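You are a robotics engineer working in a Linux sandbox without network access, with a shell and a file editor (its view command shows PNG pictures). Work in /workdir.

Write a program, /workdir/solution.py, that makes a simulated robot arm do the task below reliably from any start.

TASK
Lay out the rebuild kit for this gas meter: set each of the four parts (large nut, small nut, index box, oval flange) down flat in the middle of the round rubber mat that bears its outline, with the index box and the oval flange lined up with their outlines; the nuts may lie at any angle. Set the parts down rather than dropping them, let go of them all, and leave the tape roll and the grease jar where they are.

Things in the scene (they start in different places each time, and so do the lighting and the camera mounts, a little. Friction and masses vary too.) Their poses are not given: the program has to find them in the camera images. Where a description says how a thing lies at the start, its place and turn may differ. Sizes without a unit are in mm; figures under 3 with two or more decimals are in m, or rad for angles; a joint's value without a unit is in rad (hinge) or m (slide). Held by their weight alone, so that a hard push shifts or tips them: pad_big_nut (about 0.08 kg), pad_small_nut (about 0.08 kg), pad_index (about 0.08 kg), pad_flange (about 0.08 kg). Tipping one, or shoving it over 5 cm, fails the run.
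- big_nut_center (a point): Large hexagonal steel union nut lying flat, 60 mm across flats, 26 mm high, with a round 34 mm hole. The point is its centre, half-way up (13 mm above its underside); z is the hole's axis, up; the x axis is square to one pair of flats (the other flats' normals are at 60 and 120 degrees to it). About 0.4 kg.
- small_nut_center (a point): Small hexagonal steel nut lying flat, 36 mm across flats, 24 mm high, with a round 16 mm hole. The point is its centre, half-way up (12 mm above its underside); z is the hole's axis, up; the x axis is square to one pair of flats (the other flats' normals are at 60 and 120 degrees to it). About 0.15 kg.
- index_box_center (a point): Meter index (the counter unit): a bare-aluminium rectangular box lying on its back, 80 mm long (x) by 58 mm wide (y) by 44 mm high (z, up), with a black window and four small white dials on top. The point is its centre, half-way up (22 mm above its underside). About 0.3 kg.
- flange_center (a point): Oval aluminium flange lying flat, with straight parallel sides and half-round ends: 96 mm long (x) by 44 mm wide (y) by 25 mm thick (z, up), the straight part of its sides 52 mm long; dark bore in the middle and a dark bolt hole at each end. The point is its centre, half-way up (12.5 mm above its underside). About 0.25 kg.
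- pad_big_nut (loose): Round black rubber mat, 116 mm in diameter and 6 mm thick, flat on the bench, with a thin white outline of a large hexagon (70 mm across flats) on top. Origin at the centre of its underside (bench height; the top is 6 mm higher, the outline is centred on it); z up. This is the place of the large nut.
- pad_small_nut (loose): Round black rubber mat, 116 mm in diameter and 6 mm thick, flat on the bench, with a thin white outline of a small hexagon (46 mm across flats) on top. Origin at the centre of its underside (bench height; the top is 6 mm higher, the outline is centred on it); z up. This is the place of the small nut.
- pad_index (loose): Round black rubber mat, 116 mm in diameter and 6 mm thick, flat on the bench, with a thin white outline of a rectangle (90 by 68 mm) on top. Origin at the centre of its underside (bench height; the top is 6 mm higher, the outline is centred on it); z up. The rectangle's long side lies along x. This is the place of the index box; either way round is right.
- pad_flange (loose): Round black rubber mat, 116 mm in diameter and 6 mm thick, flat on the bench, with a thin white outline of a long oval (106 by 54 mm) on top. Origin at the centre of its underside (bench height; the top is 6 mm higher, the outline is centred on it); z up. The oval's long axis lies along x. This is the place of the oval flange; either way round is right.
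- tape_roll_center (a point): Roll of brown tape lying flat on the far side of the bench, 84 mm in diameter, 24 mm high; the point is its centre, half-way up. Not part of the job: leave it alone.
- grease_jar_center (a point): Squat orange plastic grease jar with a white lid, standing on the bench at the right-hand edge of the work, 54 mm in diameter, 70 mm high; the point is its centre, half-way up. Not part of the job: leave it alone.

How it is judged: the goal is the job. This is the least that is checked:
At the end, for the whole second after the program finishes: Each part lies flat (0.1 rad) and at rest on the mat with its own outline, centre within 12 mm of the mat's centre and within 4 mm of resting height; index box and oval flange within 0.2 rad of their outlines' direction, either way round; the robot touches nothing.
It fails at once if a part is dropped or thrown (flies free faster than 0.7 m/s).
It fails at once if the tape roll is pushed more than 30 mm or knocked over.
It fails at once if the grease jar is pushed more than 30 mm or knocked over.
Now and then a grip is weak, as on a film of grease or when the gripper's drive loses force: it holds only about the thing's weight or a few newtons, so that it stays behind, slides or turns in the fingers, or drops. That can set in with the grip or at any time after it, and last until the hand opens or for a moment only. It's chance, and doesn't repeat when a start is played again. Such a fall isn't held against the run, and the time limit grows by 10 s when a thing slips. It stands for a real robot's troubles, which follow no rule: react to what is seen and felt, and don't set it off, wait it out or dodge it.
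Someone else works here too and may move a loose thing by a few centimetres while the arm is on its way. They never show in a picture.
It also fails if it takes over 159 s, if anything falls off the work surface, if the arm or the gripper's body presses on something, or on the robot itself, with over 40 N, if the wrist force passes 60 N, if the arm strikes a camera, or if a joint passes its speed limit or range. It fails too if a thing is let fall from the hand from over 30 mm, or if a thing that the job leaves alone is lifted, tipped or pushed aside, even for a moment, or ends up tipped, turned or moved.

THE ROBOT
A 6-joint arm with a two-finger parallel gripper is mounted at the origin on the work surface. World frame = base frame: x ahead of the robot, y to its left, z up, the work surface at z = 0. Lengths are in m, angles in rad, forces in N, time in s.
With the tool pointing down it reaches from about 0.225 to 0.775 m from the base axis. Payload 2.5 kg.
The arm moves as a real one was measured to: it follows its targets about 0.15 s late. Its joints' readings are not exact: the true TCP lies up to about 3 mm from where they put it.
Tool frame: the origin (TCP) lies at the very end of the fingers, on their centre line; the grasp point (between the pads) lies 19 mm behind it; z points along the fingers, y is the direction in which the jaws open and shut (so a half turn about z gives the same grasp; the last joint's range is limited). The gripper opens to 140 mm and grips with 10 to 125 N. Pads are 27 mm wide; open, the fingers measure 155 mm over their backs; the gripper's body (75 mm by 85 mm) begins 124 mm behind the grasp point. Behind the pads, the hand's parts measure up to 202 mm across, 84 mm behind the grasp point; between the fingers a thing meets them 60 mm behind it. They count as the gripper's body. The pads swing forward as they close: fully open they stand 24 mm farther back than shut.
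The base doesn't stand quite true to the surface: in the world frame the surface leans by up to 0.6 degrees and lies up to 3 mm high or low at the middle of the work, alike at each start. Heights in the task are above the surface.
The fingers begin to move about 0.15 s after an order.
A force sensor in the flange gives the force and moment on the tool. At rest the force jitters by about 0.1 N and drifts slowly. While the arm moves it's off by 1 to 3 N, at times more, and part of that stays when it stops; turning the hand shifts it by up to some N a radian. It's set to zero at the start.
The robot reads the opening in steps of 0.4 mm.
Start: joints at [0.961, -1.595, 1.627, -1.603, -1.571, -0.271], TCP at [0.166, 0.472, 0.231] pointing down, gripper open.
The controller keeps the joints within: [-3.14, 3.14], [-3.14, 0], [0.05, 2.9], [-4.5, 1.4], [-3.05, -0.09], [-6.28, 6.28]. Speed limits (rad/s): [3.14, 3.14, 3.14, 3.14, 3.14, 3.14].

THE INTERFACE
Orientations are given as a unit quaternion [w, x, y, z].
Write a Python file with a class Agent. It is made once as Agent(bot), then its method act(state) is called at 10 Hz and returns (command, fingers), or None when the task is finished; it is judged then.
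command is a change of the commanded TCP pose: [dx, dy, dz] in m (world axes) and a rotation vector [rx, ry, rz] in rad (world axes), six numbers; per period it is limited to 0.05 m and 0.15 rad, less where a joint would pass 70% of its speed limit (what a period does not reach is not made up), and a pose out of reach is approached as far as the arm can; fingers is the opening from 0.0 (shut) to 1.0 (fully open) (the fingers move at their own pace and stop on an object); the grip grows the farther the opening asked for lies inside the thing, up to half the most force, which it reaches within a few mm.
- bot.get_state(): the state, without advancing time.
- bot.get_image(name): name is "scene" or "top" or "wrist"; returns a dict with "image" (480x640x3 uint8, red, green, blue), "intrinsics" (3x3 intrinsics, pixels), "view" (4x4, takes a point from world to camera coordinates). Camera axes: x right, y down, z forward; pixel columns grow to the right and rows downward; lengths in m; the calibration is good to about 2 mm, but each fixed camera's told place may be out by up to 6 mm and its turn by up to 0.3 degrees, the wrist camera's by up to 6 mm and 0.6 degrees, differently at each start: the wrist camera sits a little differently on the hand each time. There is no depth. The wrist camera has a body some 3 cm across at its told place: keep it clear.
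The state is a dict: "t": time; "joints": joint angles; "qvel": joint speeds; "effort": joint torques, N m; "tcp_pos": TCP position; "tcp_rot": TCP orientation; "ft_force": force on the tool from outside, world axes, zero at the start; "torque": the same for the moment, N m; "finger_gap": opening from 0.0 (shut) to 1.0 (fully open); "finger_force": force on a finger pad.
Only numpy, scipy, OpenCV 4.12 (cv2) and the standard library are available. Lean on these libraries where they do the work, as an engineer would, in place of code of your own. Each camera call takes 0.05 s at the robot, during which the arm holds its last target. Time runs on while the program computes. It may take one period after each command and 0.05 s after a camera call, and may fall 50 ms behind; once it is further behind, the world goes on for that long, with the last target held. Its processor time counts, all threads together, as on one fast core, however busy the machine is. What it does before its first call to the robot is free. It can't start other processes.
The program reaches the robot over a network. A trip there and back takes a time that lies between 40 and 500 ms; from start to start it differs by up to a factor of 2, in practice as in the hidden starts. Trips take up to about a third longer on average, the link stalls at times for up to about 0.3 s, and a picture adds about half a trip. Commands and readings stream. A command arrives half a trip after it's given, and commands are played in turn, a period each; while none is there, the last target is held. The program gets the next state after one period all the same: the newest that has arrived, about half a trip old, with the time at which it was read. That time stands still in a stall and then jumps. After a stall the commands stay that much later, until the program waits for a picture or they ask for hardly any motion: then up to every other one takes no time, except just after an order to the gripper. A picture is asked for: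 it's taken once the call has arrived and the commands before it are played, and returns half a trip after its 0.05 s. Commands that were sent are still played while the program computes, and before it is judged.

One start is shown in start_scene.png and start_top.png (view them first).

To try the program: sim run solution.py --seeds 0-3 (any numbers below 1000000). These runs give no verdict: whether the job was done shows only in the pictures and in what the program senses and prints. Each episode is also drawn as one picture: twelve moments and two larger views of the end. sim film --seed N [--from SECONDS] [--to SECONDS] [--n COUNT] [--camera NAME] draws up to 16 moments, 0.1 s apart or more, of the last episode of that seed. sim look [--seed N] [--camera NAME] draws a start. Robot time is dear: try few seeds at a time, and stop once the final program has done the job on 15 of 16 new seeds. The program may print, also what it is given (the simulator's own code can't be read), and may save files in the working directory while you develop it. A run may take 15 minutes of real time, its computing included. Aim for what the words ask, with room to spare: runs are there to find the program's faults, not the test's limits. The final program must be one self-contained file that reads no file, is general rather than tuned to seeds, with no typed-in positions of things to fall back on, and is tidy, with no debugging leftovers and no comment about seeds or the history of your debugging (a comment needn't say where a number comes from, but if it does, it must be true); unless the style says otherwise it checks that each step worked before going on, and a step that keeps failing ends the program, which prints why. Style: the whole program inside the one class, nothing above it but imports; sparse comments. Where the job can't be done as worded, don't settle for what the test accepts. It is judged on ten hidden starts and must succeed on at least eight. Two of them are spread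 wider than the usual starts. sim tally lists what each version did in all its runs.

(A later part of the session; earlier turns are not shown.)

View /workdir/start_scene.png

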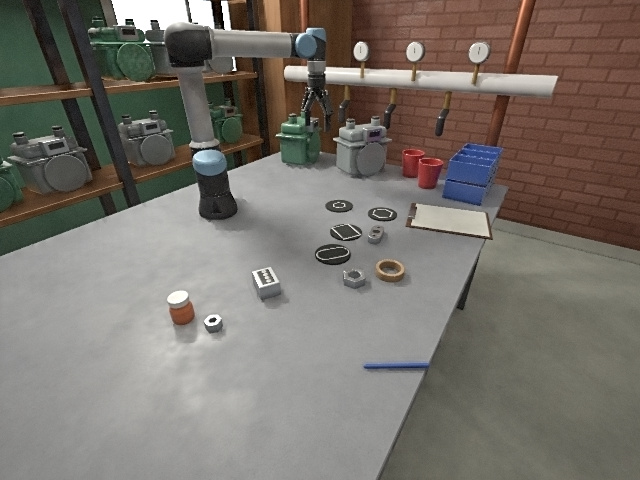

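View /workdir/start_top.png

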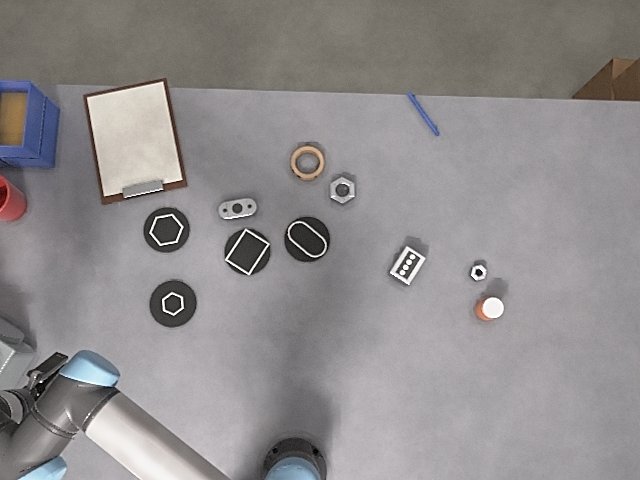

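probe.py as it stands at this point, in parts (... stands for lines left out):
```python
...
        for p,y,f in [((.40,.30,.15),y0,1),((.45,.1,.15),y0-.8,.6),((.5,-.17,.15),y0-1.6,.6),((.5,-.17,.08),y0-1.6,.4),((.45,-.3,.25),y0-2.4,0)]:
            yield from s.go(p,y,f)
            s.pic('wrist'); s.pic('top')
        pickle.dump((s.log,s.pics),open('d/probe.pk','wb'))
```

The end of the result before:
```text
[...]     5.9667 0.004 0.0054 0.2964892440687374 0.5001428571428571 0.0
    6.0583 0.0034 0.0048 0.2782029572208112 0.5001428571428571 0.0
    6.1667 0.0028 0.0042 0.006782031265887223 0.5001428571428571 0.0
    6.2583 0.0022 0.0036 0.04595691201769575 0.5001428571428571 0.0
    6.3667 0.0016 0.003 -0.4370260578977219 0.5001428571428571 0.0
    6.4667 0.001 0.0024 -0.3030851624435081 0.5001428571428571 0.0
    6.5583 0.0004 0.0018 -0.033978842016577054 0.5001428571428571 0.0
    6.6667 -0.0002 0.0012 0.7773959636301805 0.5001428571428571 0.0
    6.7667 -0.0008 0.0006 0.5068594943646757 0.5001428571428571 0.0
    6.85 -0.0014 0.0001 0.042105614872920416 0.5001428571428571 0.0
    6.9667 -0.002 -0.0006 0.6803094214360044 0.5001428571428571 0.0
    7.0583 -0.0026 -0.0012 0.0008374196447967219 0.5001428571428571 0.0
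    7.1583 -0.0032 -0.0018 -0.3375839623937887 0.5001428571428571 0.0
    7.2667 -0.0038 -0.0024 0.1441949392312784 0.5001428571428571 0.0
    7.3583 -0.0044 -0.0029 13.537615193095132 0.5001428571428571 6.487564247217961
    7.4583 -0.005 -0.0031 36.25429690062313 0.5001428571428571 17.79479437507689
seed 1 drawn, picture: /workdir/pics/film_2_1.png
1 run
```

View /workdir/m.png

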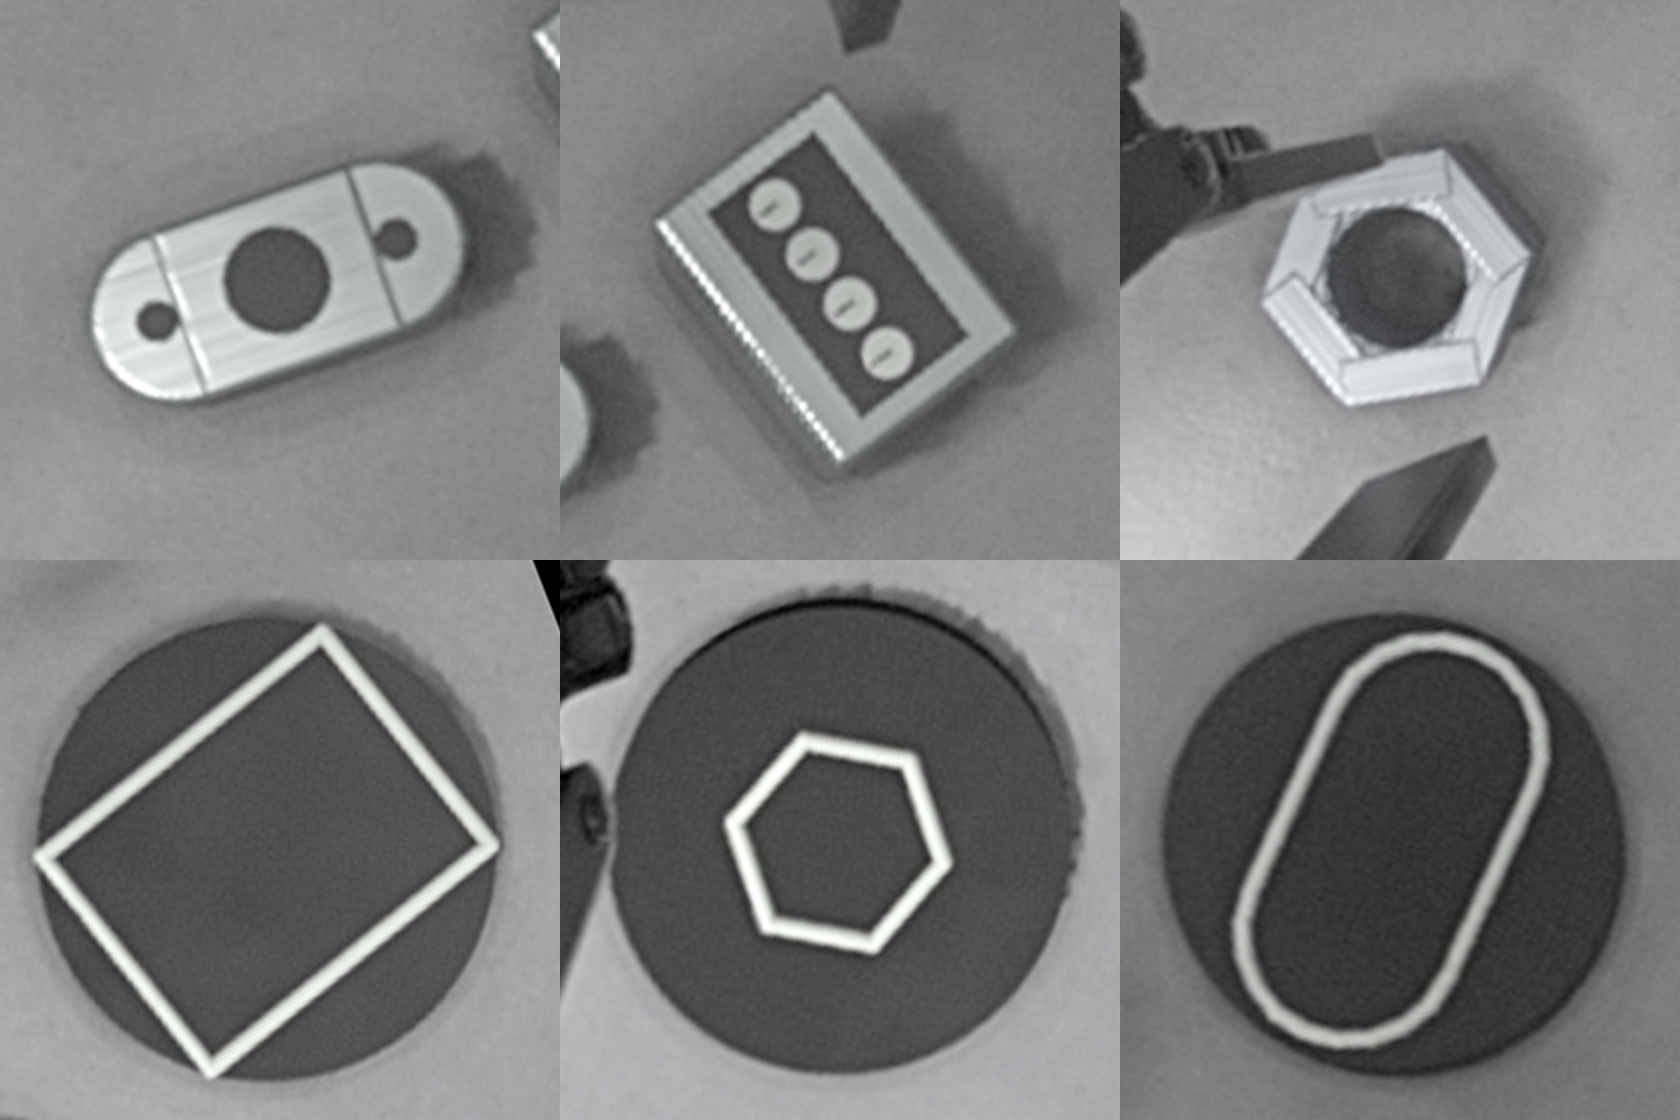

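```bash
cd /workdir; cat > solution.py <<'E'
import cv2
import numpy as np
from scipy.ndimage import map_coordinates
from scipy.spatial.transform import Rotation


class Agent:
    """Finds things by their edges, then picks, sets down and checks one part at a time.

    A pose is (x, y, yaw). The job is a generator that yields one command per period.
    """

    class Stop(Exception):
        """The job cannot go on."""

    PARTS = ("index box", "oval flange", "large nut", "small nut")
    MATS = tuple(part + " mat" for part in PARTS)
    BYSTANDERS = ("tape roll", "grease jar")
    # Footprint (half length, half width, corner radius), height, period of the symmetry.
    SHAPE = {
        "index box": (0.040, 0.029, 0.0, 0.044, np.pi),
        "oval flange": (0.048, 0.022, 0.022, 0.025, np.pi),
        "large nut": (0.034, 0.034, 0.034, 0.026, np.pi / 3),
        "small nut": (0.021, 0.021, 0.021, 0.024, np.pi / 3),
        "index box mat": (0.058, 0.058, 0.058, 0.006, np.pi),
        "oval flange mat": (0.058, 0.058, 0.058, 0.006, np.pi),
        "large nut mat": (0.058, 0.058, 0.058, 0.006, np.pi / 3),
        "small nut mat": (0.058, 0.058, 0.058, 0.006, np.pi / 3),
        "tape roll": (0.042, 0.042, 0.042, 0.024, 0.01),
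        "grease jar": (0.027, 0.027, 0.027, 0.070, 0.01),
    }
    # Width between the gripped faces, and how far the fingers reach down them.
    GRIP = {"index box": (0.058, 0.024), "oval flange": (0.044, 0.016),
            "large nut": (0.060, 0.017), "small nut": (0.036, 0.016)}
    MAT_HEIGHT = 0.006
    OPEN = 0.140
    TRAVEL_Z = 0.105
    REACH = (0.26, 0.76)
    MIN_SCORE = 0.4
    PLACE_TOLERANCE = (0.006, 0.09)
    MAX_TRIES = 5

    def __init__(self, bot):
        self.bot = bot
        self.models = self.build_models()
        self.poses = {}
        self.camera_shift = {"top": np.zeros(2), "wrist": np.zeros(2)}
        self.height_samples = []
        self.plane = np.zeros(4)
        self.opening = self.OPEN
        self.job = self.run()

    def act(self, state):
        self.state = state
        try:
            return next(self.job, None)
        except self.Stop as reason:
            print(f"Stopped: {reason}")
            return None

    # Geometry

    @staticmethod
    def wrap(angle, period=2 * np.pi):
        return (angle + period / 2) % period - period / 2

    @staticmethod
    def turn(points, angle):
        c, s = np.cos(angle), np.sin(angle)
        return np.asarray(points) @ np.array([[c, s], [-s, c]])

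    @staticmethod
    def azimuth(point):
        return np.arctan2(point[1], point[0])

    def height(self, name):
        return self.SHAPE[name][3]

    def distance(self, name, points):
        """Signed distance of points from a thing's footprint."""
        a, b, r = self.SHAPE[name][:3]
        pose = self.poses[name]
        q = np.abs(self.turn(points - pose[:2], -pose[2])) - [a - r, b - r]
        return np.linalg.norm(np.maximum(q, 0), axis=-1) + np.minimum(q.max(-1), 0) - r

    def obstacles(self, part):
        return [name for name in self.PARTS + self.BYSTANDERS if name != part]

    def bench(self, xy, as_seen=False):
        """Height of the bench; as_seen adds the wrist camera's own error of height."""
        return self.plane @ [1, xy[0] - 0.5, xy[1], as_seen]

    def add_height_sample(self, xy, z, sigma):
        self.height_samples.append(np.array([1, xy[0] - 0.5, xy[1], 1, z]) / sigma)
        prior = np.diag(1 / np.array([0.0025, 0.007, 0.007, 0.003]))
        rows = np.vstack([self.height_samples, np.c_[prior, np.zeros(4)]])
        self.plane = np.linalg.lstsq(rows[:, :4], rows[:, 4], rcond=None)[0]

    def support(self, name):
        """Height above the bench of what a thing lies on."""
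        if name not in self.PARTS or name not in self.poses:
            return 0.0
        outside = min(self.distance(mat, self.poses[name][:2]) for mat in self.MATS)
        return np.interp(outside, [0, self.SHAPE[name][1]], [self.MAT_HEIGHT, 0])

    def recess(self, opening):
        """How far behind the TCP the fingertips stand."""
        return 0.024 * (opening / self.OPEN) ** 2.4

    # Vision

    @staticmethod
    def build_models():
        """Edges of each top face as rows (x, y, outward normal, polarity); drawn in mm.

        Polarity is +1 where the inside is darker, -1 where it is brighter, 0 if either.
        """
        def edges(corners, polarity):
            rows = []
            for a, b in zip(corners, np.roll(corners, -1, axis=0)):
                length = np.linalg.norm(b - a)
                count = max(1, int(length / 2))
                normal = np.array([b[1] - a[1], a[0] - b[0]]) / length
                rows += [[*(a + (b - a) * (i + 0.5) / count) / 1000, *normal, polarity]
                         for i in range(count)]
            return np.array(rows)

        def ring(radius, angles):
            return radius * np.c_[np.cos(angles), np.sin(angles)]

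        def circle(radius, x=0):
            return ring(radius, np.linspace(0, 2 * np.pi, int(3 * radius), endpoint=False)) + [x, 0]

        def hexagon(flats):
            return ring(flats / np.sqrt(3), (np.arange(6) + 0.5) * np.pi / 3)

        def box(length, width):
            return np.array([[1, 1], [-1, 1], [-1, -1], [1, -1]]) * [length / 2, width / 2]

        def oval(length, width):
            end = ring(width / 2, np.linspace(-np.pi / 2, np.pi / 2, 32)) + [(length - width) / 2, 0]
            return np.vstack([end, -end])

        def mat(shape, *size):
            size, line = np.array(size), 4
            return [(circle(58), 1), (shape(*(size + line)), -1), (shape(*(size - line)), 1)]

        drawings = {
            "index box": [(box(78, 56), 0), (box(65, 33), 1)]
            + [(circle(6.5, x), -1) for x in (-24, -8, 8, 24)],
            "oval flange": [(oval(96, 44), 0), (circle(13), 1),
                            (circle(5, -31), 1), (circle(5, 31), 1)],
            "large nut": [(hexagon(60), 0), (circle(17), 1)],
            "small nut": [(hexagon(36), 0), (circle(8), 1)],
            "index box mat": mat(box, 90, 68),
            "oval flange mat": mat(oval, 106, 54),
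            "large nut mat": mat(hexagon, 70),
            "small nut mat": mat(hexagon, 46),
            "tape roll": [(circle(42), -1), (circle(30), 1)],
            "grease jar": [(circle(26), 0)],
        }
        return {name: np.vstack([edges(*line) for line in lines])
                for name, lines in drawings.items()}

    def picture(self, camera):
        shot = self.bot.get_image(camera)
        frame = np.linalg.inv(shot["view"])
        shift = self.camera_shift[camera]
        frame[:2, 3] += self.turn(shift, self.yaw) if camera == "wrist" else shift
        image = shot["image"].astype(np.float32)
        return {"camera": camera, "eye": frame[:3, 3],
                "projection": shot["intrinsics"] @ np.linalg.inv(frame)[:3],
                "grey": image.mean(axis=2), "warmth": image[..., 0] - image[..., 2]}

    @staticmethod
    def rectify(pic, channel, corner, size, step, z):
        """The picture as it falls on a level plane: columns along x, rows along y."""
        plane = np.array([[step, 0, corner[0]], [0, step, corner[1]], [0, 0, z], [0, 0, 1]])
        return cv2.warpPerspective(pic[channel], pic["projection"] @ plane, tuple(map(int, size)),
                                   flags=cv2.INTER_LINEAR | cv2.WARP_INVERSE_MAP,
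                                   borderMode=cv2.BORDER_REPLICATE)

    def gradients(self, pic, name, corner, size, step, z, blur):
        channel = "warmth" if name == "tape roll" else "grey"
        flat = cv2.GaussianBlur(self.rectify(pic, channel, corner, size, step, z), (0, 0), blur)
        return cv2.Sobel(flat, -1, 1, 0, scale=1 / 8), cv2.Sobel(flat, -1, 0, 1, scale=1 / 8)

    def search(self, pic, name, centre, span, z, yaws, allowed, hidden):
        """Best pose on a grid, scored by how well the gradients' directions fit the model."""
        step = 0.0022 if pic["camera"] == "top" else 0.0015
        model = self.models[name]
        half = int(np.linalg.norm(model[:, :2], axis=1).max() / step) + 2
        count = np.ceil(np.broadcast_to(span, 2) / step).astype(int) + half
        corner = centre - count * step
        grid = corner + step * np.dstack(np.meshgrid(*map(np.arange, 2 * count + 1)))
        gx, gy = self.gradients(pic, name, corner, 2 * count + 1, step, z, 0.8)
        size, angle = cv2.cartToPolar(gx, gy)
        weight = size ** 2 / (size ** 2 + 9) * ~hidden(grid)
        field = np.dstack([f(k * angle) * weight for k in (1, 2) for f in (np.cos, np.sin)])
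        places = grid[half:-half, half:-half]
        valid = allowed(places)
        best = (0.0, np.r_[centre, 0.0])
        for yaw in yaws:
            col, row = np.rint(self.turn(model[:, :2], yaw) / step).astype(int).T + half
            normal, sign = np.arctan2(model[:, 3], model[:, 2]) + yaw, model[:, 4]
            either = 1 - 0.6 * np.abs(sign)
            template = np.zeros((2 * half + 1, 2 * half + 1, 4), np.float32)
            np.add.at(template, (row, col),
                      np.c_[0.6 * sign * np.cos(normal), 0.6 * sign * np.sin(normal),
                            either * np.cos(2 * normal), either * np.sin(2 * normal)])
            score = cv2.matchTemplate(field, template, cv2.TM_CCORR) * valid / len(model)
            peak = np.unravel_index(score.argmax(), score.shape)
            if score[peak] > best[0]:
                best = (float(score[peak]), np.r_[places[peak], yaw])
        return best

    def refine(self, pic, name, pose, z, hidden):
        """Fits pose and apparent scale to the nearest edges."""
        step = 0.001 if pic["camera"] == "top" else 0.0005
        model, corner = self.models[name], pose[:2] - 0.07
        gx, gy = self.gradients(pic, name, corner, (0.14 / step,) * 2, step, z, 1.2)
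        fit = np.r_[pose, 1.0]
        for reach in (0.003, 0.0025, 0.002, 0.002):
            arm, normal = self.turn(model[:, :2], fit[2]), self.turn(model[:, 2:4], fit[2])
            points = fit[:2] + fit[3] * arm
            offsets = np.linspace(-reach, reach, 21)
            at = ((points[:, None] + offsets[:, None] * normal[:, None] - corner) / step).T[::-1]
            slope = sum(map_coordinates(g, at, order=1) * n for g, n in zip((gx, gy), normal.T))
            slope = np.where(model[:, 4] == 0, np.abs(slope), np.maximum(slope * model[:, 4], 0))
            strength = slope.max(axis=0)
            crest = np.maximum(slope - 0.7 * strength, 0) + 1e-9
            miss = offsets @ crest / crest.sum(axis=0)
            weight = strength ** 2 / (strength ** 2 + 9) * ~hidden(points)
            jacobian = np.c_[normal, arm[:, 0] * normal[:, 1] - arm[:, 1] * normal[:, 0],
                             (arm * normal).sum(axis=1)]
            change = np.zeros(4)
            for _ in range(4):
                w = weight / (1 + ((miss - jacobian @ change) / step) ** 2)
                change = np.linalg.solve(jacobian.T * w @ jacobian + 1e-4 * np.eye(4),
                                         jacobian.T * w @ miss)
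            fit += change
        return fit[:3], fit[3]

    def match(self, pic, name, centre, span, z, yaw=None, allowed=None, hidden=None):
        """Returns score, pose, and the height of the top face that its size suggests."""
        a, period = self.SHAPE[name][0], self.SHAPE[name][4]
        yaws = np.arange(0, period, 0.004 / a)
        if yaw is not None:
            yaws = yaw + np.arange(-5, 6) * 0.004 / a
        allowed = allowed or (lambda p: np.linalg.norm(p - centre, axis=-1) < span)
        hidden = hidden or (lambda p: np.zeros(p.shape[:-1], bool))
        score, pose = self.search(pic, name, centre, span, z, yaws, allowed, hidden)
        pose, scale = self.refine(pic, name, pose, z, hidden)
        return score, pose, pic["eye"][2] - (pic["eye"][2] - z) / scale

    def screen(self, pic, part, pose, top, z):
        """A test for the points at height z that a part hides from the camera."""
        a, b, r = self.SHAPE[part][:3]

        def hidden(points):
            result = np.zeros(points.shape[:-1], bool)
            for level in np.linspace(top - self.height(part), top, 3):
                share = (pic["eye"][2] - level) / (pic["eye"][2] - z)
                ray = pic["eye"][:2] + (points - pic["eye"][:2]) * share
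                q = np.abs(self.turn(ray - pose[:2], -pose[2])) - [a - r, b - r]
                result |= np.linalg.norm(np.maximum(q, 0), axis=-1) < r + 0.002
            return result
        return hidden

    def survey(self, pic, names):
        """Searches the whole work area in a top picture; returns the names not found."""
        missing = []
        for name in names:
            self.poses.pop(name, None)
        for name in names:
            def allowed(points, name=name):
                ok = np.abs(np.linalg.norm(points, axis=-1) - 0.52) < 0.31
                for other in self.poses:
                    if name in self.MATS or other not in self.MATS:
                        ok &= self.distance(other, points) > 0.6 * self.SHAPE[name][1]
                if name == "grease jar":
                    warmth = self.rectify(pic, "warmth", points[0, 0], ok.shape[::-1],
                                          points[0, 1, 0] - points[0, 0, 0], self.height(name))
                    ok &= cv2.dilate(cv2.blur(warmth, (3, 3)), np.ones((33, 33))) > 55
                return ok

            score, pose, _ = self.match(pic, name, np.array([0.45, 0.0]), np.array([0.37, 0.62]),
                                        self.height(name), allowed=allowed)
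            if score > self.MIN_SCORE:
                self.poses[name] = pose
            else:
                missing.append(name)
        return missing

    def track(self, pic, name, span=0.06):
        """Finds a thing again near where it was; returns whether it was seen."""
        def allowed(points):
            ok = np.linalg.norm(points - centre, axis=-1) < span
            if name in self.PARTS:
                for other in self.obstacles(name):
                    ok &= self.distance(other, points) > 0
            return ok

        centre = self.poses[name][:2]
        base = self.bench(centre, as_seen=True) + self.height(name)
        support = self.support(name)
        score, pose, top = self.match(pic, name, centre, span, base + support, allowed=allowed)
        if score < self.MIN_SCORE:
            return False
        self.poses[name] = pose
        under_hand = pic["camera"] == "wrist" and np.linalg.norm(pose[:2] - self.pos[:2]) < 0.04
        if under_hand and abs(top - base - support) < 0.012:
            self.add_height_sample(pose[:2], top - self.height(name) - support,
                                   0.001 if name in self.MATS else 0.003)
        return True

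    def see_pair(self, pic, part, centre, top, span):
        """Poses of a part that is on or above its mat, and of the mat. None where not seen."""
        mat = part + " mat"
        score, pose, seen_top = self.match(pic, part, centre, span, top)
        if score < self.MIN_SCORE:
            return None
        level = self.bench(self.poses[mat], as_seen=True) + self.MAT_HEIGHT
        score, mat_pose, seen_level = self.match(
            pic, mat, self.poses[mat][:2], 0.06, level, yaw=self.poses[mat][2],
            hidden=self.screen(pic, part, pose, top, level))
        if score < self.MIN_SCORE / 2:
            return None
        self.poses[mat] = mat_pose
        return pose, seen_top, seen_level

    # Motion

    @property
    def gap(self):
        return self.state["finger_gap"] * self.OPEN

    def measured_yaw(self):
        x_axis = Rotation.from_quat(self.state["tcp_rot"], scalar_first=True).apply([1, 0, 0])
        return self.azimuth(x_axis)

    def step(self, pos=None, yaw=None):
        pos = self.pos if pos is None else np.array(pos, float)
        yaw = self.yaw if yaw is None else yaw
        command = np.r_[pos - self.pos, 0, 0, yaw - self.yaw]
        self.pos, self.yaw = pos, yaw
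        return command, float(np.clip(self.opening / self.OPEN, 0, 1))

    def wait(self, seconds):
        end = self.state["t"] + seconds
        while self.state["t"] < end - 0.02:
            yield self.step()

    def settle(self, tolerance=0.001):
        """Waits for the arm; if it rests elsewhere, that is taken as the commanded pose."""
        start = self.state["t"]
        while self.state["t"] < start + 1.5:
            yield self.step()
            if (np.linalg.norm(self.state["tcp_pos"] - self.pos) < tolerance
                    and abs(self.wrap(self.measured_yaw() - self.yaw)) < 0.01):
                return
        self.pos = np.array(self.state["tcp_pos"])
        self.yaw += self.wrap(self.measured_yaw() - self.yaw)

    def follow(self, path, yaw, speed, abort=None):
        """Runs smoothly along a polyline; returns False if abort() broke it off."""
        path = np.vstack([self.pos, path])
        along = np.r_[0, np.cumsum(np.linalg.norm(np.diff(path, axis=0), axis=1) + 1e-9)]
        first_yaw, yaw = self.yaw, self.yaw if yaw is None else yaw
        cruise = max(along[-1] / speed, abs(yaw - first_yaw) / 1.2, 0.1)
        ramp = np.hanning(int(np.clip(cruise * 10, 2, 6)) + 2)[1:-1]
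        rates = np.convolve(np.ones(int(np.ceil(cruise * 10))), ramp)
        for share in np.cumsum(rates) / rates.sum():
            if abort and abort():
                return False
            yield self.step([np.interp(share * along[-1], along, axis) for axis in path.T],
                            first_yaw + share * (yaw - first_yaw))
        return True

    def rise(self, z, speed=0.2):
        yield from self.follow([*self.pos[:2], z], None, speed)

    def travel(self, xy, yaw):
        """Takes the empty hand round the base, above everything on the bench."""
        if self.pos[2] < self.TRAVEL_Z - 0.01:
            yield from self.rise(self.TRAVEL_Z)
        self.opening = self.OPEN
        ends = [[np.hypot(*p[:2]), self.azimuth(p), z]
                for p, z in ((self.pos, self.pos[2]), (xy, self.TRAVEL_Z))]
        radius, angle, z = np.linspace(*ends, 30).T
        yield from self.follow(np.c_[radius * np.cos(angle), radius * np.sin(angle), z], yaw, 0.35)
        yield from self.settle(0.002)

    def park(self, side):
        """Clears the top camera's view of the work."""
        angle = 1.3 * side
        yield from self.travel(self.turn([0.33, 0], angle), np.clip(self.yaw, angle - 2, angle + 2))

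    def lower(self, z, lead, trigger):
        """Goes down to z, the command never more than lead ahead of the arm; True on contact."""
        yield from self.settle(0.0005)
        rest_force = self.state["ft_force"][2]
        sag = self.state["tcp_pos"][2] - self.pos[2]
        deadline = self.state["t"] + 2 + (self.pos[2] - z) / lead
        while self.state["t"] < deadline:
            now = self.state["tcp_pos"][2] - sag
            if self.state["ft_force"][2] - rest_force > trigger:
                yield self.step([*self.pos[:2], now])
                return True
            if now < z + 0.0005:
                break
            target = max(z, now - lead, self.pos[2] - lead / 2)
            yield self.step([*self.pos[:2], min(target, self.pos[2])])
        return False

    # Planning

    def finger_room(self, part, xy, yaw, opening):
        """Least distance between the opened fingers and the other things."""
        def sweep(outer):
            points = [[x, side * y] for x in (-0.014, 0, 0.014) for side in (-1, 1)
                      for y in np.linspace(self.GRIP[part][0] / 2, outer, 4)]
            return xy + self.turn(points, yaw)

        return min(self.distance(name, sweep(opening / 2 + (0.03 if name == "grease jar" else 0.009))).min()
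                   for name in self.obstacles(part))

    def plan_grasp(self, part):
        """Returns cost, yaw of the hand and opening for the best grasp."""
        pose, mat = self.poses[part], self.poses[part + " mat"]
        period = self.SHAPE[part][4]
        options = []
        for yaw in pose[2] + period * np.arange(-12, 13):
            twist = abs(yaw - self.azimuth(pose))
            if twist > 2.2:
                continue
            for margin in (0.013, 0.009, 0.006):
                opening = self.GRIP[part][0] + 2 * margin
                room = self.finger_room(part, pose[:2], yaw, opening)
                cost = (400 * max(0.012 - room, 0) + 150 * (0.013 - margin)
                        + 0.4 * abs(yaw - self.yaw) + 0.2 * twist)
                options.append((cost, yaw, opening))
        return min(options)

    def plan_place(self, part, yaw_in_hand):
        """Yaw of the hand over the mat."""
        mat = self.poses[part + " mat"]
        yaws = mat[2] - yaw_in_hand + self.SHAPE[part][4] * np.arange(-12, 13)

        def cost(yaw):
            room = self.finger_room(part, mat[:2], yaw, self.GRIP[part][0] + 0.02)
            return (400 * max(0.012 - room, 0) + 0.4 * abs(yaw - self.yaw)
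                    + 3 * max(abs(yaw - self.azimuth(mat)) - 1.8, 0))
        return min(yaws, key=cost)

    def plan_carry(self, part, goal):
        """A low curve that keeps away from other things: x, y and lift above the bench."""
        start = self.pos[:2]
        reach = max(np.hypot(*self.SHAPE[part][:2]), self.GRIP[part][0] / 2 + 0.015)
        u = np.linspace(0, 1, 40)[:, None]
        offsets = np.mgrid[-6:7, -6:7].reshape(2, -1).T * 0.05
        thirds = [(start + (goal - start) * k / 3 + offsets)[:, None] for k in (1, 2)]
        curves = (1 - u) ** 3 * start + 3 * u * (1 - u) * ((1 - u) * thirds[0] + u * thirds[1]) + u ** 3 * goal
        radius = np.linalg.norm(curves, axis=-1)
        toll = 1 + 2000 * (np.maximum(self.REACH[0] - radius, 0) + np.maximum(radius - self.REACH[1], 0))
        lift = np.full(radius.shape, self.GRIP[part][1] + 0.012)
        for name in self.obstacles(part):
            room = self.distance(name, curves) - reach
            toll += (600 if name in self.BYSTANDERS else 150) * np.maximum(0.04 - room, 0)
            near = room < (0.015 if name in self.BYSTANDERS else 0.04)
            lift = np.maximum(lift, near * (self.support(name) + self.height(name) + 0.016))
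        lengths = np.linalg.norm(np.gradient(curves, axis=1), axis=-1)
        best = (toll * lengths).sum(axis=1).argmin()
        along = np.cumsum(lengths[best])
        lift = (lift[best] - 0.4 * np.abs(along[:, None] - along)).max(axis=1)
        return np.c_[curves[best], lift]

    # The job

    def run(self):
        self.pos, self.yaw = np.array(self.state["tcp_pos"]), self.measured_yaw()
        yield from self.find(self.MATS + self.BYSTANDERS + self.PARTS, parked=True)
        yield from self.calibrate()
        tries = dict.fromkeys(self.PARTS, 0)
        waiting = list(self.PARTS)
        while waiting:
            part = min(waiting, key=lambda name: self.plan_grasp(name)[0]
                       + 3 * np.linalg.norm(self.poses[name][:2] - self.pos[:2]))
            while True:
                tries[part] += 1
                trouble = yield from self.lay_out(part)
                if not trouble:
                    break
                print(f"{part}: {trouble}")
                if tries[part] >= self.MAX_TRIES:
                    yield from self.rise(self.TRAVEL_Z)
                    raise self.Stop(f"the {part} is not in place after {tries[part]} tries")
            waiting.remove(part)
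            if not waiting:
                waiting = yield from self.final_check()
        print("All four parts lie on their mats.")

    def find(self, names, parked=False):
        side = 1 if self.pos[1] > 0 else -1
        for attempt in range(3):
            if attempt or not parked:
                yield from self.park(side)
                side = -side
            names = self.survey(self.picture("top"), names)
            if not names:
                return
        raise self.Stop("cannot find the " + ", the ".join(names))

    def calibrate(self):
        """The wrist camera's error turns with the hand, so three turns over a mat reveal it."""
        for mat in sorted(self.MATS, key=lambda name: -self.azimuth(self.poses[name])):
            from_top = self.poses[mat][:2]
            rows, seen = [], []
            for turn in (1.2, 0, -1.2):
                yield from self.travel(from_top, self.azimuth(from_top) + turn)
                pic = self.picture("wrist")
                if not (self.track(pic, mat) and self.track(pic, mat, 0.01)):
                    break
                rows.append(np.c_[np.eye(2), -self.turn(np.eye(2), self.yaw).T])
                seen.append(self.poses[mat][:2])
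            else:
                rows, seen = np.vstack(rows), np.concatenate(seen)
                fit = np.linalg.lstsq(rows, seen, rcond=None)[0]
                if np.abs(rows @ fit - seen).max() > 0.002 or np.linalg.norm(fit[2:]) > 0.016:
                    continue
                self.camera_shift["wrist"] = fit[2:]
                if np.linalg.norm(fit[:2] - from_top) < 0.018:
                    self.camera_shift["top"] = fit[:2] - from_top
                for pose in self.poses.values():
                    pose[:2] += self.camera_shift["top"]
                self.poses[mat][:2] = fit[:2]
                return
        raise self.Stop("the wrist camera's views of the mats do not agree")

    def lay_out(self, part):
        """One try at a part; returns what went wrong, if anything."""
        for stage in (self.approach, self.grasp, self.carry, self.set_down, self.inspect):
            trouble = yield from stage(part)
            if trouble:
                return trouble

    def approach(self, part):
        """Brings the open hand just above the part, following it if it has moved."""
        yield from self.travel(self.poses[part][:2], self.plan_grasp(part)[1])
        pic = self.picture("wrist")
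        if not (self.track(pic, part) or self.track(pic, part, 0.12)):
            yield from self.find([part])
            return "not where it was expected"
        for name in self.PARTS:
            if name != part and np.linalg.norm(self.poses[name][:2] - self.pos[:2]) < 0.16:
                self.track(pic, name)
        for _ in range(4):
            _, yaw, opening = self.plan_grasp(part)
            xy = self.poses[part][:2]
            if np.linalg.norm(xy - self.pos[:2]) > 0.02 or abs(yaw - self.yaw) > 0.3:
                yield from self.travel(xy, yaw)
            self.opening = opening + 0.01
            top = self.bench(xy) + self.support(part) + self.height(part)
            yield from self.follow([*xy, top + 0.012], yaw, 0.12)
            yield from self.settle()
            if not self.track(self.picture("wrist"), part):
                return "lost from sight under the hand"
            if np.linalg.norm(self.poses[part][:2] - xy) < 0.005:
                self.opening = opening
                return None
            yield from self.rise(self.TRAVEL_Z)
        return "does not stay still"

    def grasp(self, part):
        width, depth = self.GRIP[part]
        pose = self.poses[part]
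        yaw = self.yaw + self.wrap(pose[2] - self.yaw, self.SHAPE[part][4])
        base = self.bench(pose) + self.support(part)
        top = base + self.height(part)
        yield from self.follow([*pose[:2], top + 0.006], yaw, 0.06)
        if (yield from self.lower(top - depth - self.recess(width), 0.008, 6)):
            yield from self.rise(self.TRAVEL_Z)
            return "the fingers met something on the way down"
        self.opening = width - 0.012
        yield from self.wait(0.8)
        if abs(self.gap - width) > 0.004:
            self.opening = width + 0.02
            yield from self.wait(0.6)
            return "the fingers did not close on its flat sides"
        self.hang = self.pos[2] - base
        self.grip_gap = self.gap

    def slipped(self):
        return self.gap < self.grip_gap - 0.006

    def carry(self, part):
        """Lifts the part and brings it over its mat."""
        yaw = self.plan_place(part, self.poses[part][2] - self.yaw)
        path = self.plan_carry(part, self.poses[part + " mat"][:2])
        path[:, 2] += [self.bench(point) + self.hang for point in path]
        for leg, leg_yaw, speed in ((path[0], None, 0.08), (path, yaw, 0.22)):
            for move in self.follow(leg, leg_yaw, speed, self.slipped):
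                yield move
            if self.slipped():
                break
        yield from self.settle()
        if self.slipped():
            self.poses[part][:2] = self.pos[:2]
            return "slipped out of the fingers"

    def set_down(self, part):
        mat = part + " mat"
        period = self.SHAPE[part][4]
        for _ in range(4):
            top = self.pos[2] - self.hang + self.height(part) + self.plane[3]
            seen = self.see_pair(self.picture("wrist"), part, self.pos[:2], top, 0.03)
            if seen is None:
                break
            pose, seen_top, seen_level = seen
            target = self.poses[mat]
            turn = self.wrap(target[2] - pose[2], period) if period == np.pi else 0.0
            xy = target[:2] - self.turn(pose[:2] - self.pos[:2], turn)
            shift = np.linalg.norm(xy - self.pos[:2])
            if shift < 0.02:
                self.add_height_sample(target, seen_level - self.MAT_HEIGHT, 0.001)
            z = self.bench(xy) + self.MAT_HEIGHT + self.hang + 0.018
            if shift > 0.02:
                z = self.pos[2]
            near = shift < 0.003 and abs(turn) < 0.04 and self.pos[2] < z + 0.012
            yield from self.follow([*xy, z], self.yaw + turn, 0.08)
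            if near:
                break
            yield from self.settle()
        self.poses[part][:2] = self.pos[:2]
        if self.slipped():
            return "slipped out of the fingers"
        rest = self.bench(self.pos) + self.MAT_HEIGHT + self.hang
        touched = yield from self.lower(rest + 0.005, 0.003, 4)
        if not touched:
            touched = yield from self.lower(rest - 0.007, 0.001, 2.5)
        self.opening = self.GRIP[part][0] + 0.018
        yield from self.wait(0.6)

    def inspect(self, part):
        yield from self.rise(self.pos[2] + 0.05)
        self.opening += 0.02
        yield from self.settle(0.003)
        if not self.in_place(self.picture("wrist"), part):
            return "does not lie in the middle of its outline"

    def in_place(self, pic, part):
        mat = part + " mat"
        top = self.bench(self.poses[mat], as_seen=True) + self.MAT_HEIGHT + self.height(part)
        seen = self.see_pair(pic, part, self.poses[part][:2], top, 0.06)
        if seen is None:
            return False
        self.poses[part] = seen[0]
        error = seen[0] - self.poses[mat]
        askew = abs(self.wrap(error[2], np.pi)) if self.SHAPE[part][4] == np.pi else 0.0
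        return np.linalg.norm(error[:2]) < self.PLACE_TOLERANCE[0] and askew < self.PLACE_TOLERANCE[1]

    def final_check(self):
        """Returns the parts that are no longer in place."""
        yield from self.park(1 if self.pos[1] > 0 else -1)
        pic = self.picture("top")
        wrong = []
        for part in self.PARTS:
            if not self.in_place(pic, part):
                yield from self.travel(self.poses[part][:2], self.plan_grasp(part)[1])
                if not self.in_place(self.picture("wrist"), part):
                    wrong.append(part)
        return wrong
E
for s in $(seq 9 36); do sim look --seed $s --camera top >/dev/null; done; ls pics | wc -l
cat > off.py <<'E'
import cv2,numpy as np,pickle,time,glob,sys
from solution import Agent
cv2.setNumThreads(1)
np.set_printoptions(precision=4,suppress=True,linewidth=160)
L,P=pickle.load(open('d/probe.pk','rb'))
class B:
    def get_image(s,n): return s.r
class A(Agent):
    def match(s,pic,name,*a,**k):
        r=super().match(pic,name,*a,**k); s.sc[name]=r; return r
def draw(a,pic,im):
    for n,p in a.poses.items():
        q=a.turn(a.models[n][::2,:2],p[2])+p[:2]
        u=np.c_[q,np.full(len(q),a.height(n)),np.ones(len(q))]@pic['projection'].T
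        for x,y in u[:,:2]/u[:,2:]: cv2.circle(im,(int(x+.5),int(y+.5)),0,(0,0,255) if n in a.PARTS else (0,255,0),-1)
out=[]
for i in [1]+list(range(2,9))+list(range(10,38)):
    b=B(); a=A(b); a.sc={}; a.yaw=0
    im=cv2.imread(f'pics/look_{i}.png'); b.r=dict(P[0][1],image=im[...,::-1])
    t=time.time(); pic=a.picture('top'); m=a.survey(pic,a.MATS+a.BYSTANDERS+a.PARTS)
    print(i,m,np.round([v[0] for v in a.sc.values()],2),round(time.time()-t,2))
    draw(a,pic,im); out.append(im[110:390,100:580])
cv2.imwrite('m.png',np.vstack([np.hstack(out[k*4:k*4+4]) for k in range(5)]))
cv2.imwrite('m2.png',np.vstack([np.hstack(out[k*4:k*4+4]) for k in range(5,9)]))
b=B(); a=A(b); a.sc={}; a.yaw=0; b.r=P[0][1]; a.survey(a.picture('top'),a.MATS+a.BYSTANDERS+a.PARTS)
for n,r,st in P[3::2]:
    b.r=r; pic=a.picture('wrist'); print()
    for k in a.MATS+a.PARTS:
        u=pic['projection']@[*a.poses[k][:2],0,1]; u=u[:2]/u[2]
        if 40<u[0]<600 and 40<u[1]<330:
            t=time.time(); s,p,z=a.match(pic,k,a.poses[k][:2],.06,a.height(k)); print(k,u.round(),round(s,2),p-a.poses[k],round(z-a.height(k),4),round(time.time()-t,2))
E
OMP_NUM_THREADS=1 python3 off.py
```

```text
39
1 [] [0.83 0.93 0.94 0.94 0.93 0.96 0.89 0.96 0.93 0.86] 27.04
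2 [] [0.84 0.84 0.97 0.95 0.91 0.95 0.88 0.96 0.94 0.87] 27.75
3 [] [0.83 0.93 0.92 0.96 0.88 0.94 0.83 0.92 0.79 0.88] 28.79
4 [] [0.8  0.91 0.94 0.92 0.9  0.94 0.86 0.97 0.88 0.76] 26.38
5 [] [0.81 0.89 0.92 0.97 0.93 0.95 0.88 0.95 0.84 0.77] 27.62
6 [] [0.84 0.92 0.97 0.97 0.88 0.96 0.83 0.97 0.91 0.89] 26.73
7 [] [0.87 0.93 0.94 0.96 0.89 0.95 0.89 0.97 0.93 0.87] 25.6
8 [] [0.81 0.93 0.94 0.96 0.91 0.94 0.84 0.96 0.89 0.9 ] 29.56
10 [] [0.85 0.94 0.95 0.94 0.91 0.96 0.87 0.96 0.91 0.88] 27.41
11 [] [0.87 0.85 0.92 0.93 0.89 0.97 0.84 0.95 0.87 0.89] 24.85
12 [] [0.8  0.85 0.92 0.95 0.91 0.9  0.87 0.93 0.88 0.84] 26.32
13 [] [0.83 0.92 0.96 0.96 0.9  0.85 0.86 0.96 0.94 0.91] 26.03
14 [] [0.86 0.93 0.96 0.96 0.89 0.9  0.87 0.96 0.9  0.87] 27.3
15 ['tape roll'] [0.82 0.93 0.97 0.95 0.23 0.95 0.89 0.95 0.91 0.91] 25.19
16 ['grease jar'] [0.86 0.9  0.89 0.95 0.88 0.   0.88 0.94 0.93 0.9 ] 26.86
17 [] [0.89 0.92 0.9  0.95 0.91 0.88 0.87 0.97 0.89 0.9 ] 26.09
18 [] [0.81 0.94 0.94 0.95 0.88 0.87 0.87 0.92 0.93 0.78] 25.29
19 [] [0.84 0.9  0.95 0.92 0.92 0.95 0.88 0.96 0.93 0.82] 26.05
20 ['grease jar'] [0.84 0.94 0.95 0.95 0.87 0.   0.89 0.96 0.87 0.92] 27.71
21 [] [0.84 0.91 0.94 0.93 0.91 0.93 0.87 0.94 0.89 0.88] 28.19
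22 [] [0.82 0.94 0.93 0.93 0.86 0.88 0.87 0.9  0.88 0.75] 27.75
23 [] [0.84 0.91 0.94 0.95 0.91 0.96 0.9  0.97 0.94 0.9 ] 25.9
24 [] [0.82 0.88 0.96 0.95 0.91 0.94 0.86 0.98 0.91 0.92] 32.1
25 [] [0.81 0.9  0.93 0.95 0.93 0.93 0.89 0.95 0.95 0.91] 33.79
26 ['grease jar'] [0.83 0.9  0.88 0.93 0.91 0.   0.87 0.97 0.89 0.83] 35.14
27 [] [0.87 0.9  0.94 0.97 0.9  0.95 0.88 0.96 0.91 0.78] 35.33
28 [] [0.85 0.9  0.88 0.95 0.92 0.92 0.88 0.96 0.93 0.87] 26.27
29 [] [0.81 0.85 0.89 0.95 0.92 0.87 0.87 0.98 0.93 0.9 ] 25.3
30 [] [0.82 0.87 0.93 0.95 0.9  0.96 0.91 0.98 0.87 0.84] 35.81
31 [] [0.86 0.91 0.95 0.96 0.89 0.95 0.91 0.97 0.94 0.91] 28.77
32 [] [0.85 0.92 0.95 0.95 0.91 0.96 0.9  0.96 0.92 0.89] 29.93
33 [] [0.83 0.94 0.96 0.97 0.91 0.94 0.9  0.97 0.91 0.9 ] 28.43
34 ['grease jar'] [0.85 0.9  0.92 0.96 0.71 0.27 0.91 0.96 0.94 0.86] 33.34
35 ['grease jar'] [0.79 0.83 0.93 0.96 0.89 0.15 0.89 0.98 0.9  0.84] 27.47
36 [] [0.81 0.92 0.95 0.97 0.9  0.96 0.89 0.95 0.93 0.89] 30.38
37 [] [0.86 0.91 0.95 0.96 0.92 0.95 0.88 0.97 0.93 0.87] 29.71

index box [374. 201.] 0.93 [-0.0042 -0.0112 -0.0027] -0.0055 0.45
oval flange [269. 197.] 0.95 [-0.0052 -0.0114 -0.0046] -0.0061 0.52
small nut [504. 252.] 0.73 [-0.0037 -0.0109 -0.0109] -0.0036 0.07

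index box mat [567. 167.] 0.9 [-0.0046 -0.0049  0.0033] -0.0041 0.77
large nut mat [253. 232.] 0.87 [-0.0057 -0.005   0.0025] 0.002 0.26
small nut mat [428. 186.] 0.97 [-0.0043 -0.0055  0.0014] -0.0013 0.25
index box [145. 120.] 0.85 [-0.0048 -0.0039  0.0073] -0.003 0.42
oval flange [ 79. 197.] 0.96 [-0.0067 -0.0029 -0.007 ] -0.0068 0.52
large nut [516. 287.] 0.74 [-0.0039 -0.0052 -0.0055] -0.0042 0.15
small nut [284.  49.] 0.85 [-0.0038 -0.0056  0.0083] -0.0022 0.07

index box mat [228. 127.] 0.91 [-0.0002 -0.0024 -0.0033] -0.0011 0.98
oval flange mat [524. 185.] 0.95 [-0.0002 -0.0024  0.0096] -0.0041 0.94
small nut mat [157. 238.] 0.9 [-0.0005 -0.0008 -0.0048] 0.0012 0.3
large nut [302. 239.] 0.95 [-0.0003 -0.0024 -0.0051] -0.0011 0.16

index box mat [206. 121.] 0.91 [ 0.0001 -0.0028 -0.0041] -0.001 1.16
oval flange mat [569. 193.] 0.87 [ 0.0003 -0.0025  0.0129] -0.0037 0.87
small nut mat [123. 257.] 0.81 [-0.0001 -0.0009 -0.0037] 0.0014 0.26
large nut [297. 258.] 0.91 [ 0.0001 -0.0027 -0.0055] -0.0022 0.11

index box mat [155. 265.] 0.87 [ 0.0048 -0.0017 -0.0048] 0.0011 0.61
oval flange mat [337. 133.] 0.97 [ 0.004  -0.0032  0.0011] -0.0042 0.57
large nut [251. 285.] 0.65 [ 0.0044 -0.002  -0.0044] 0.0018 0.1
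```

View /workdir/m.png

View /workdir/m2.png

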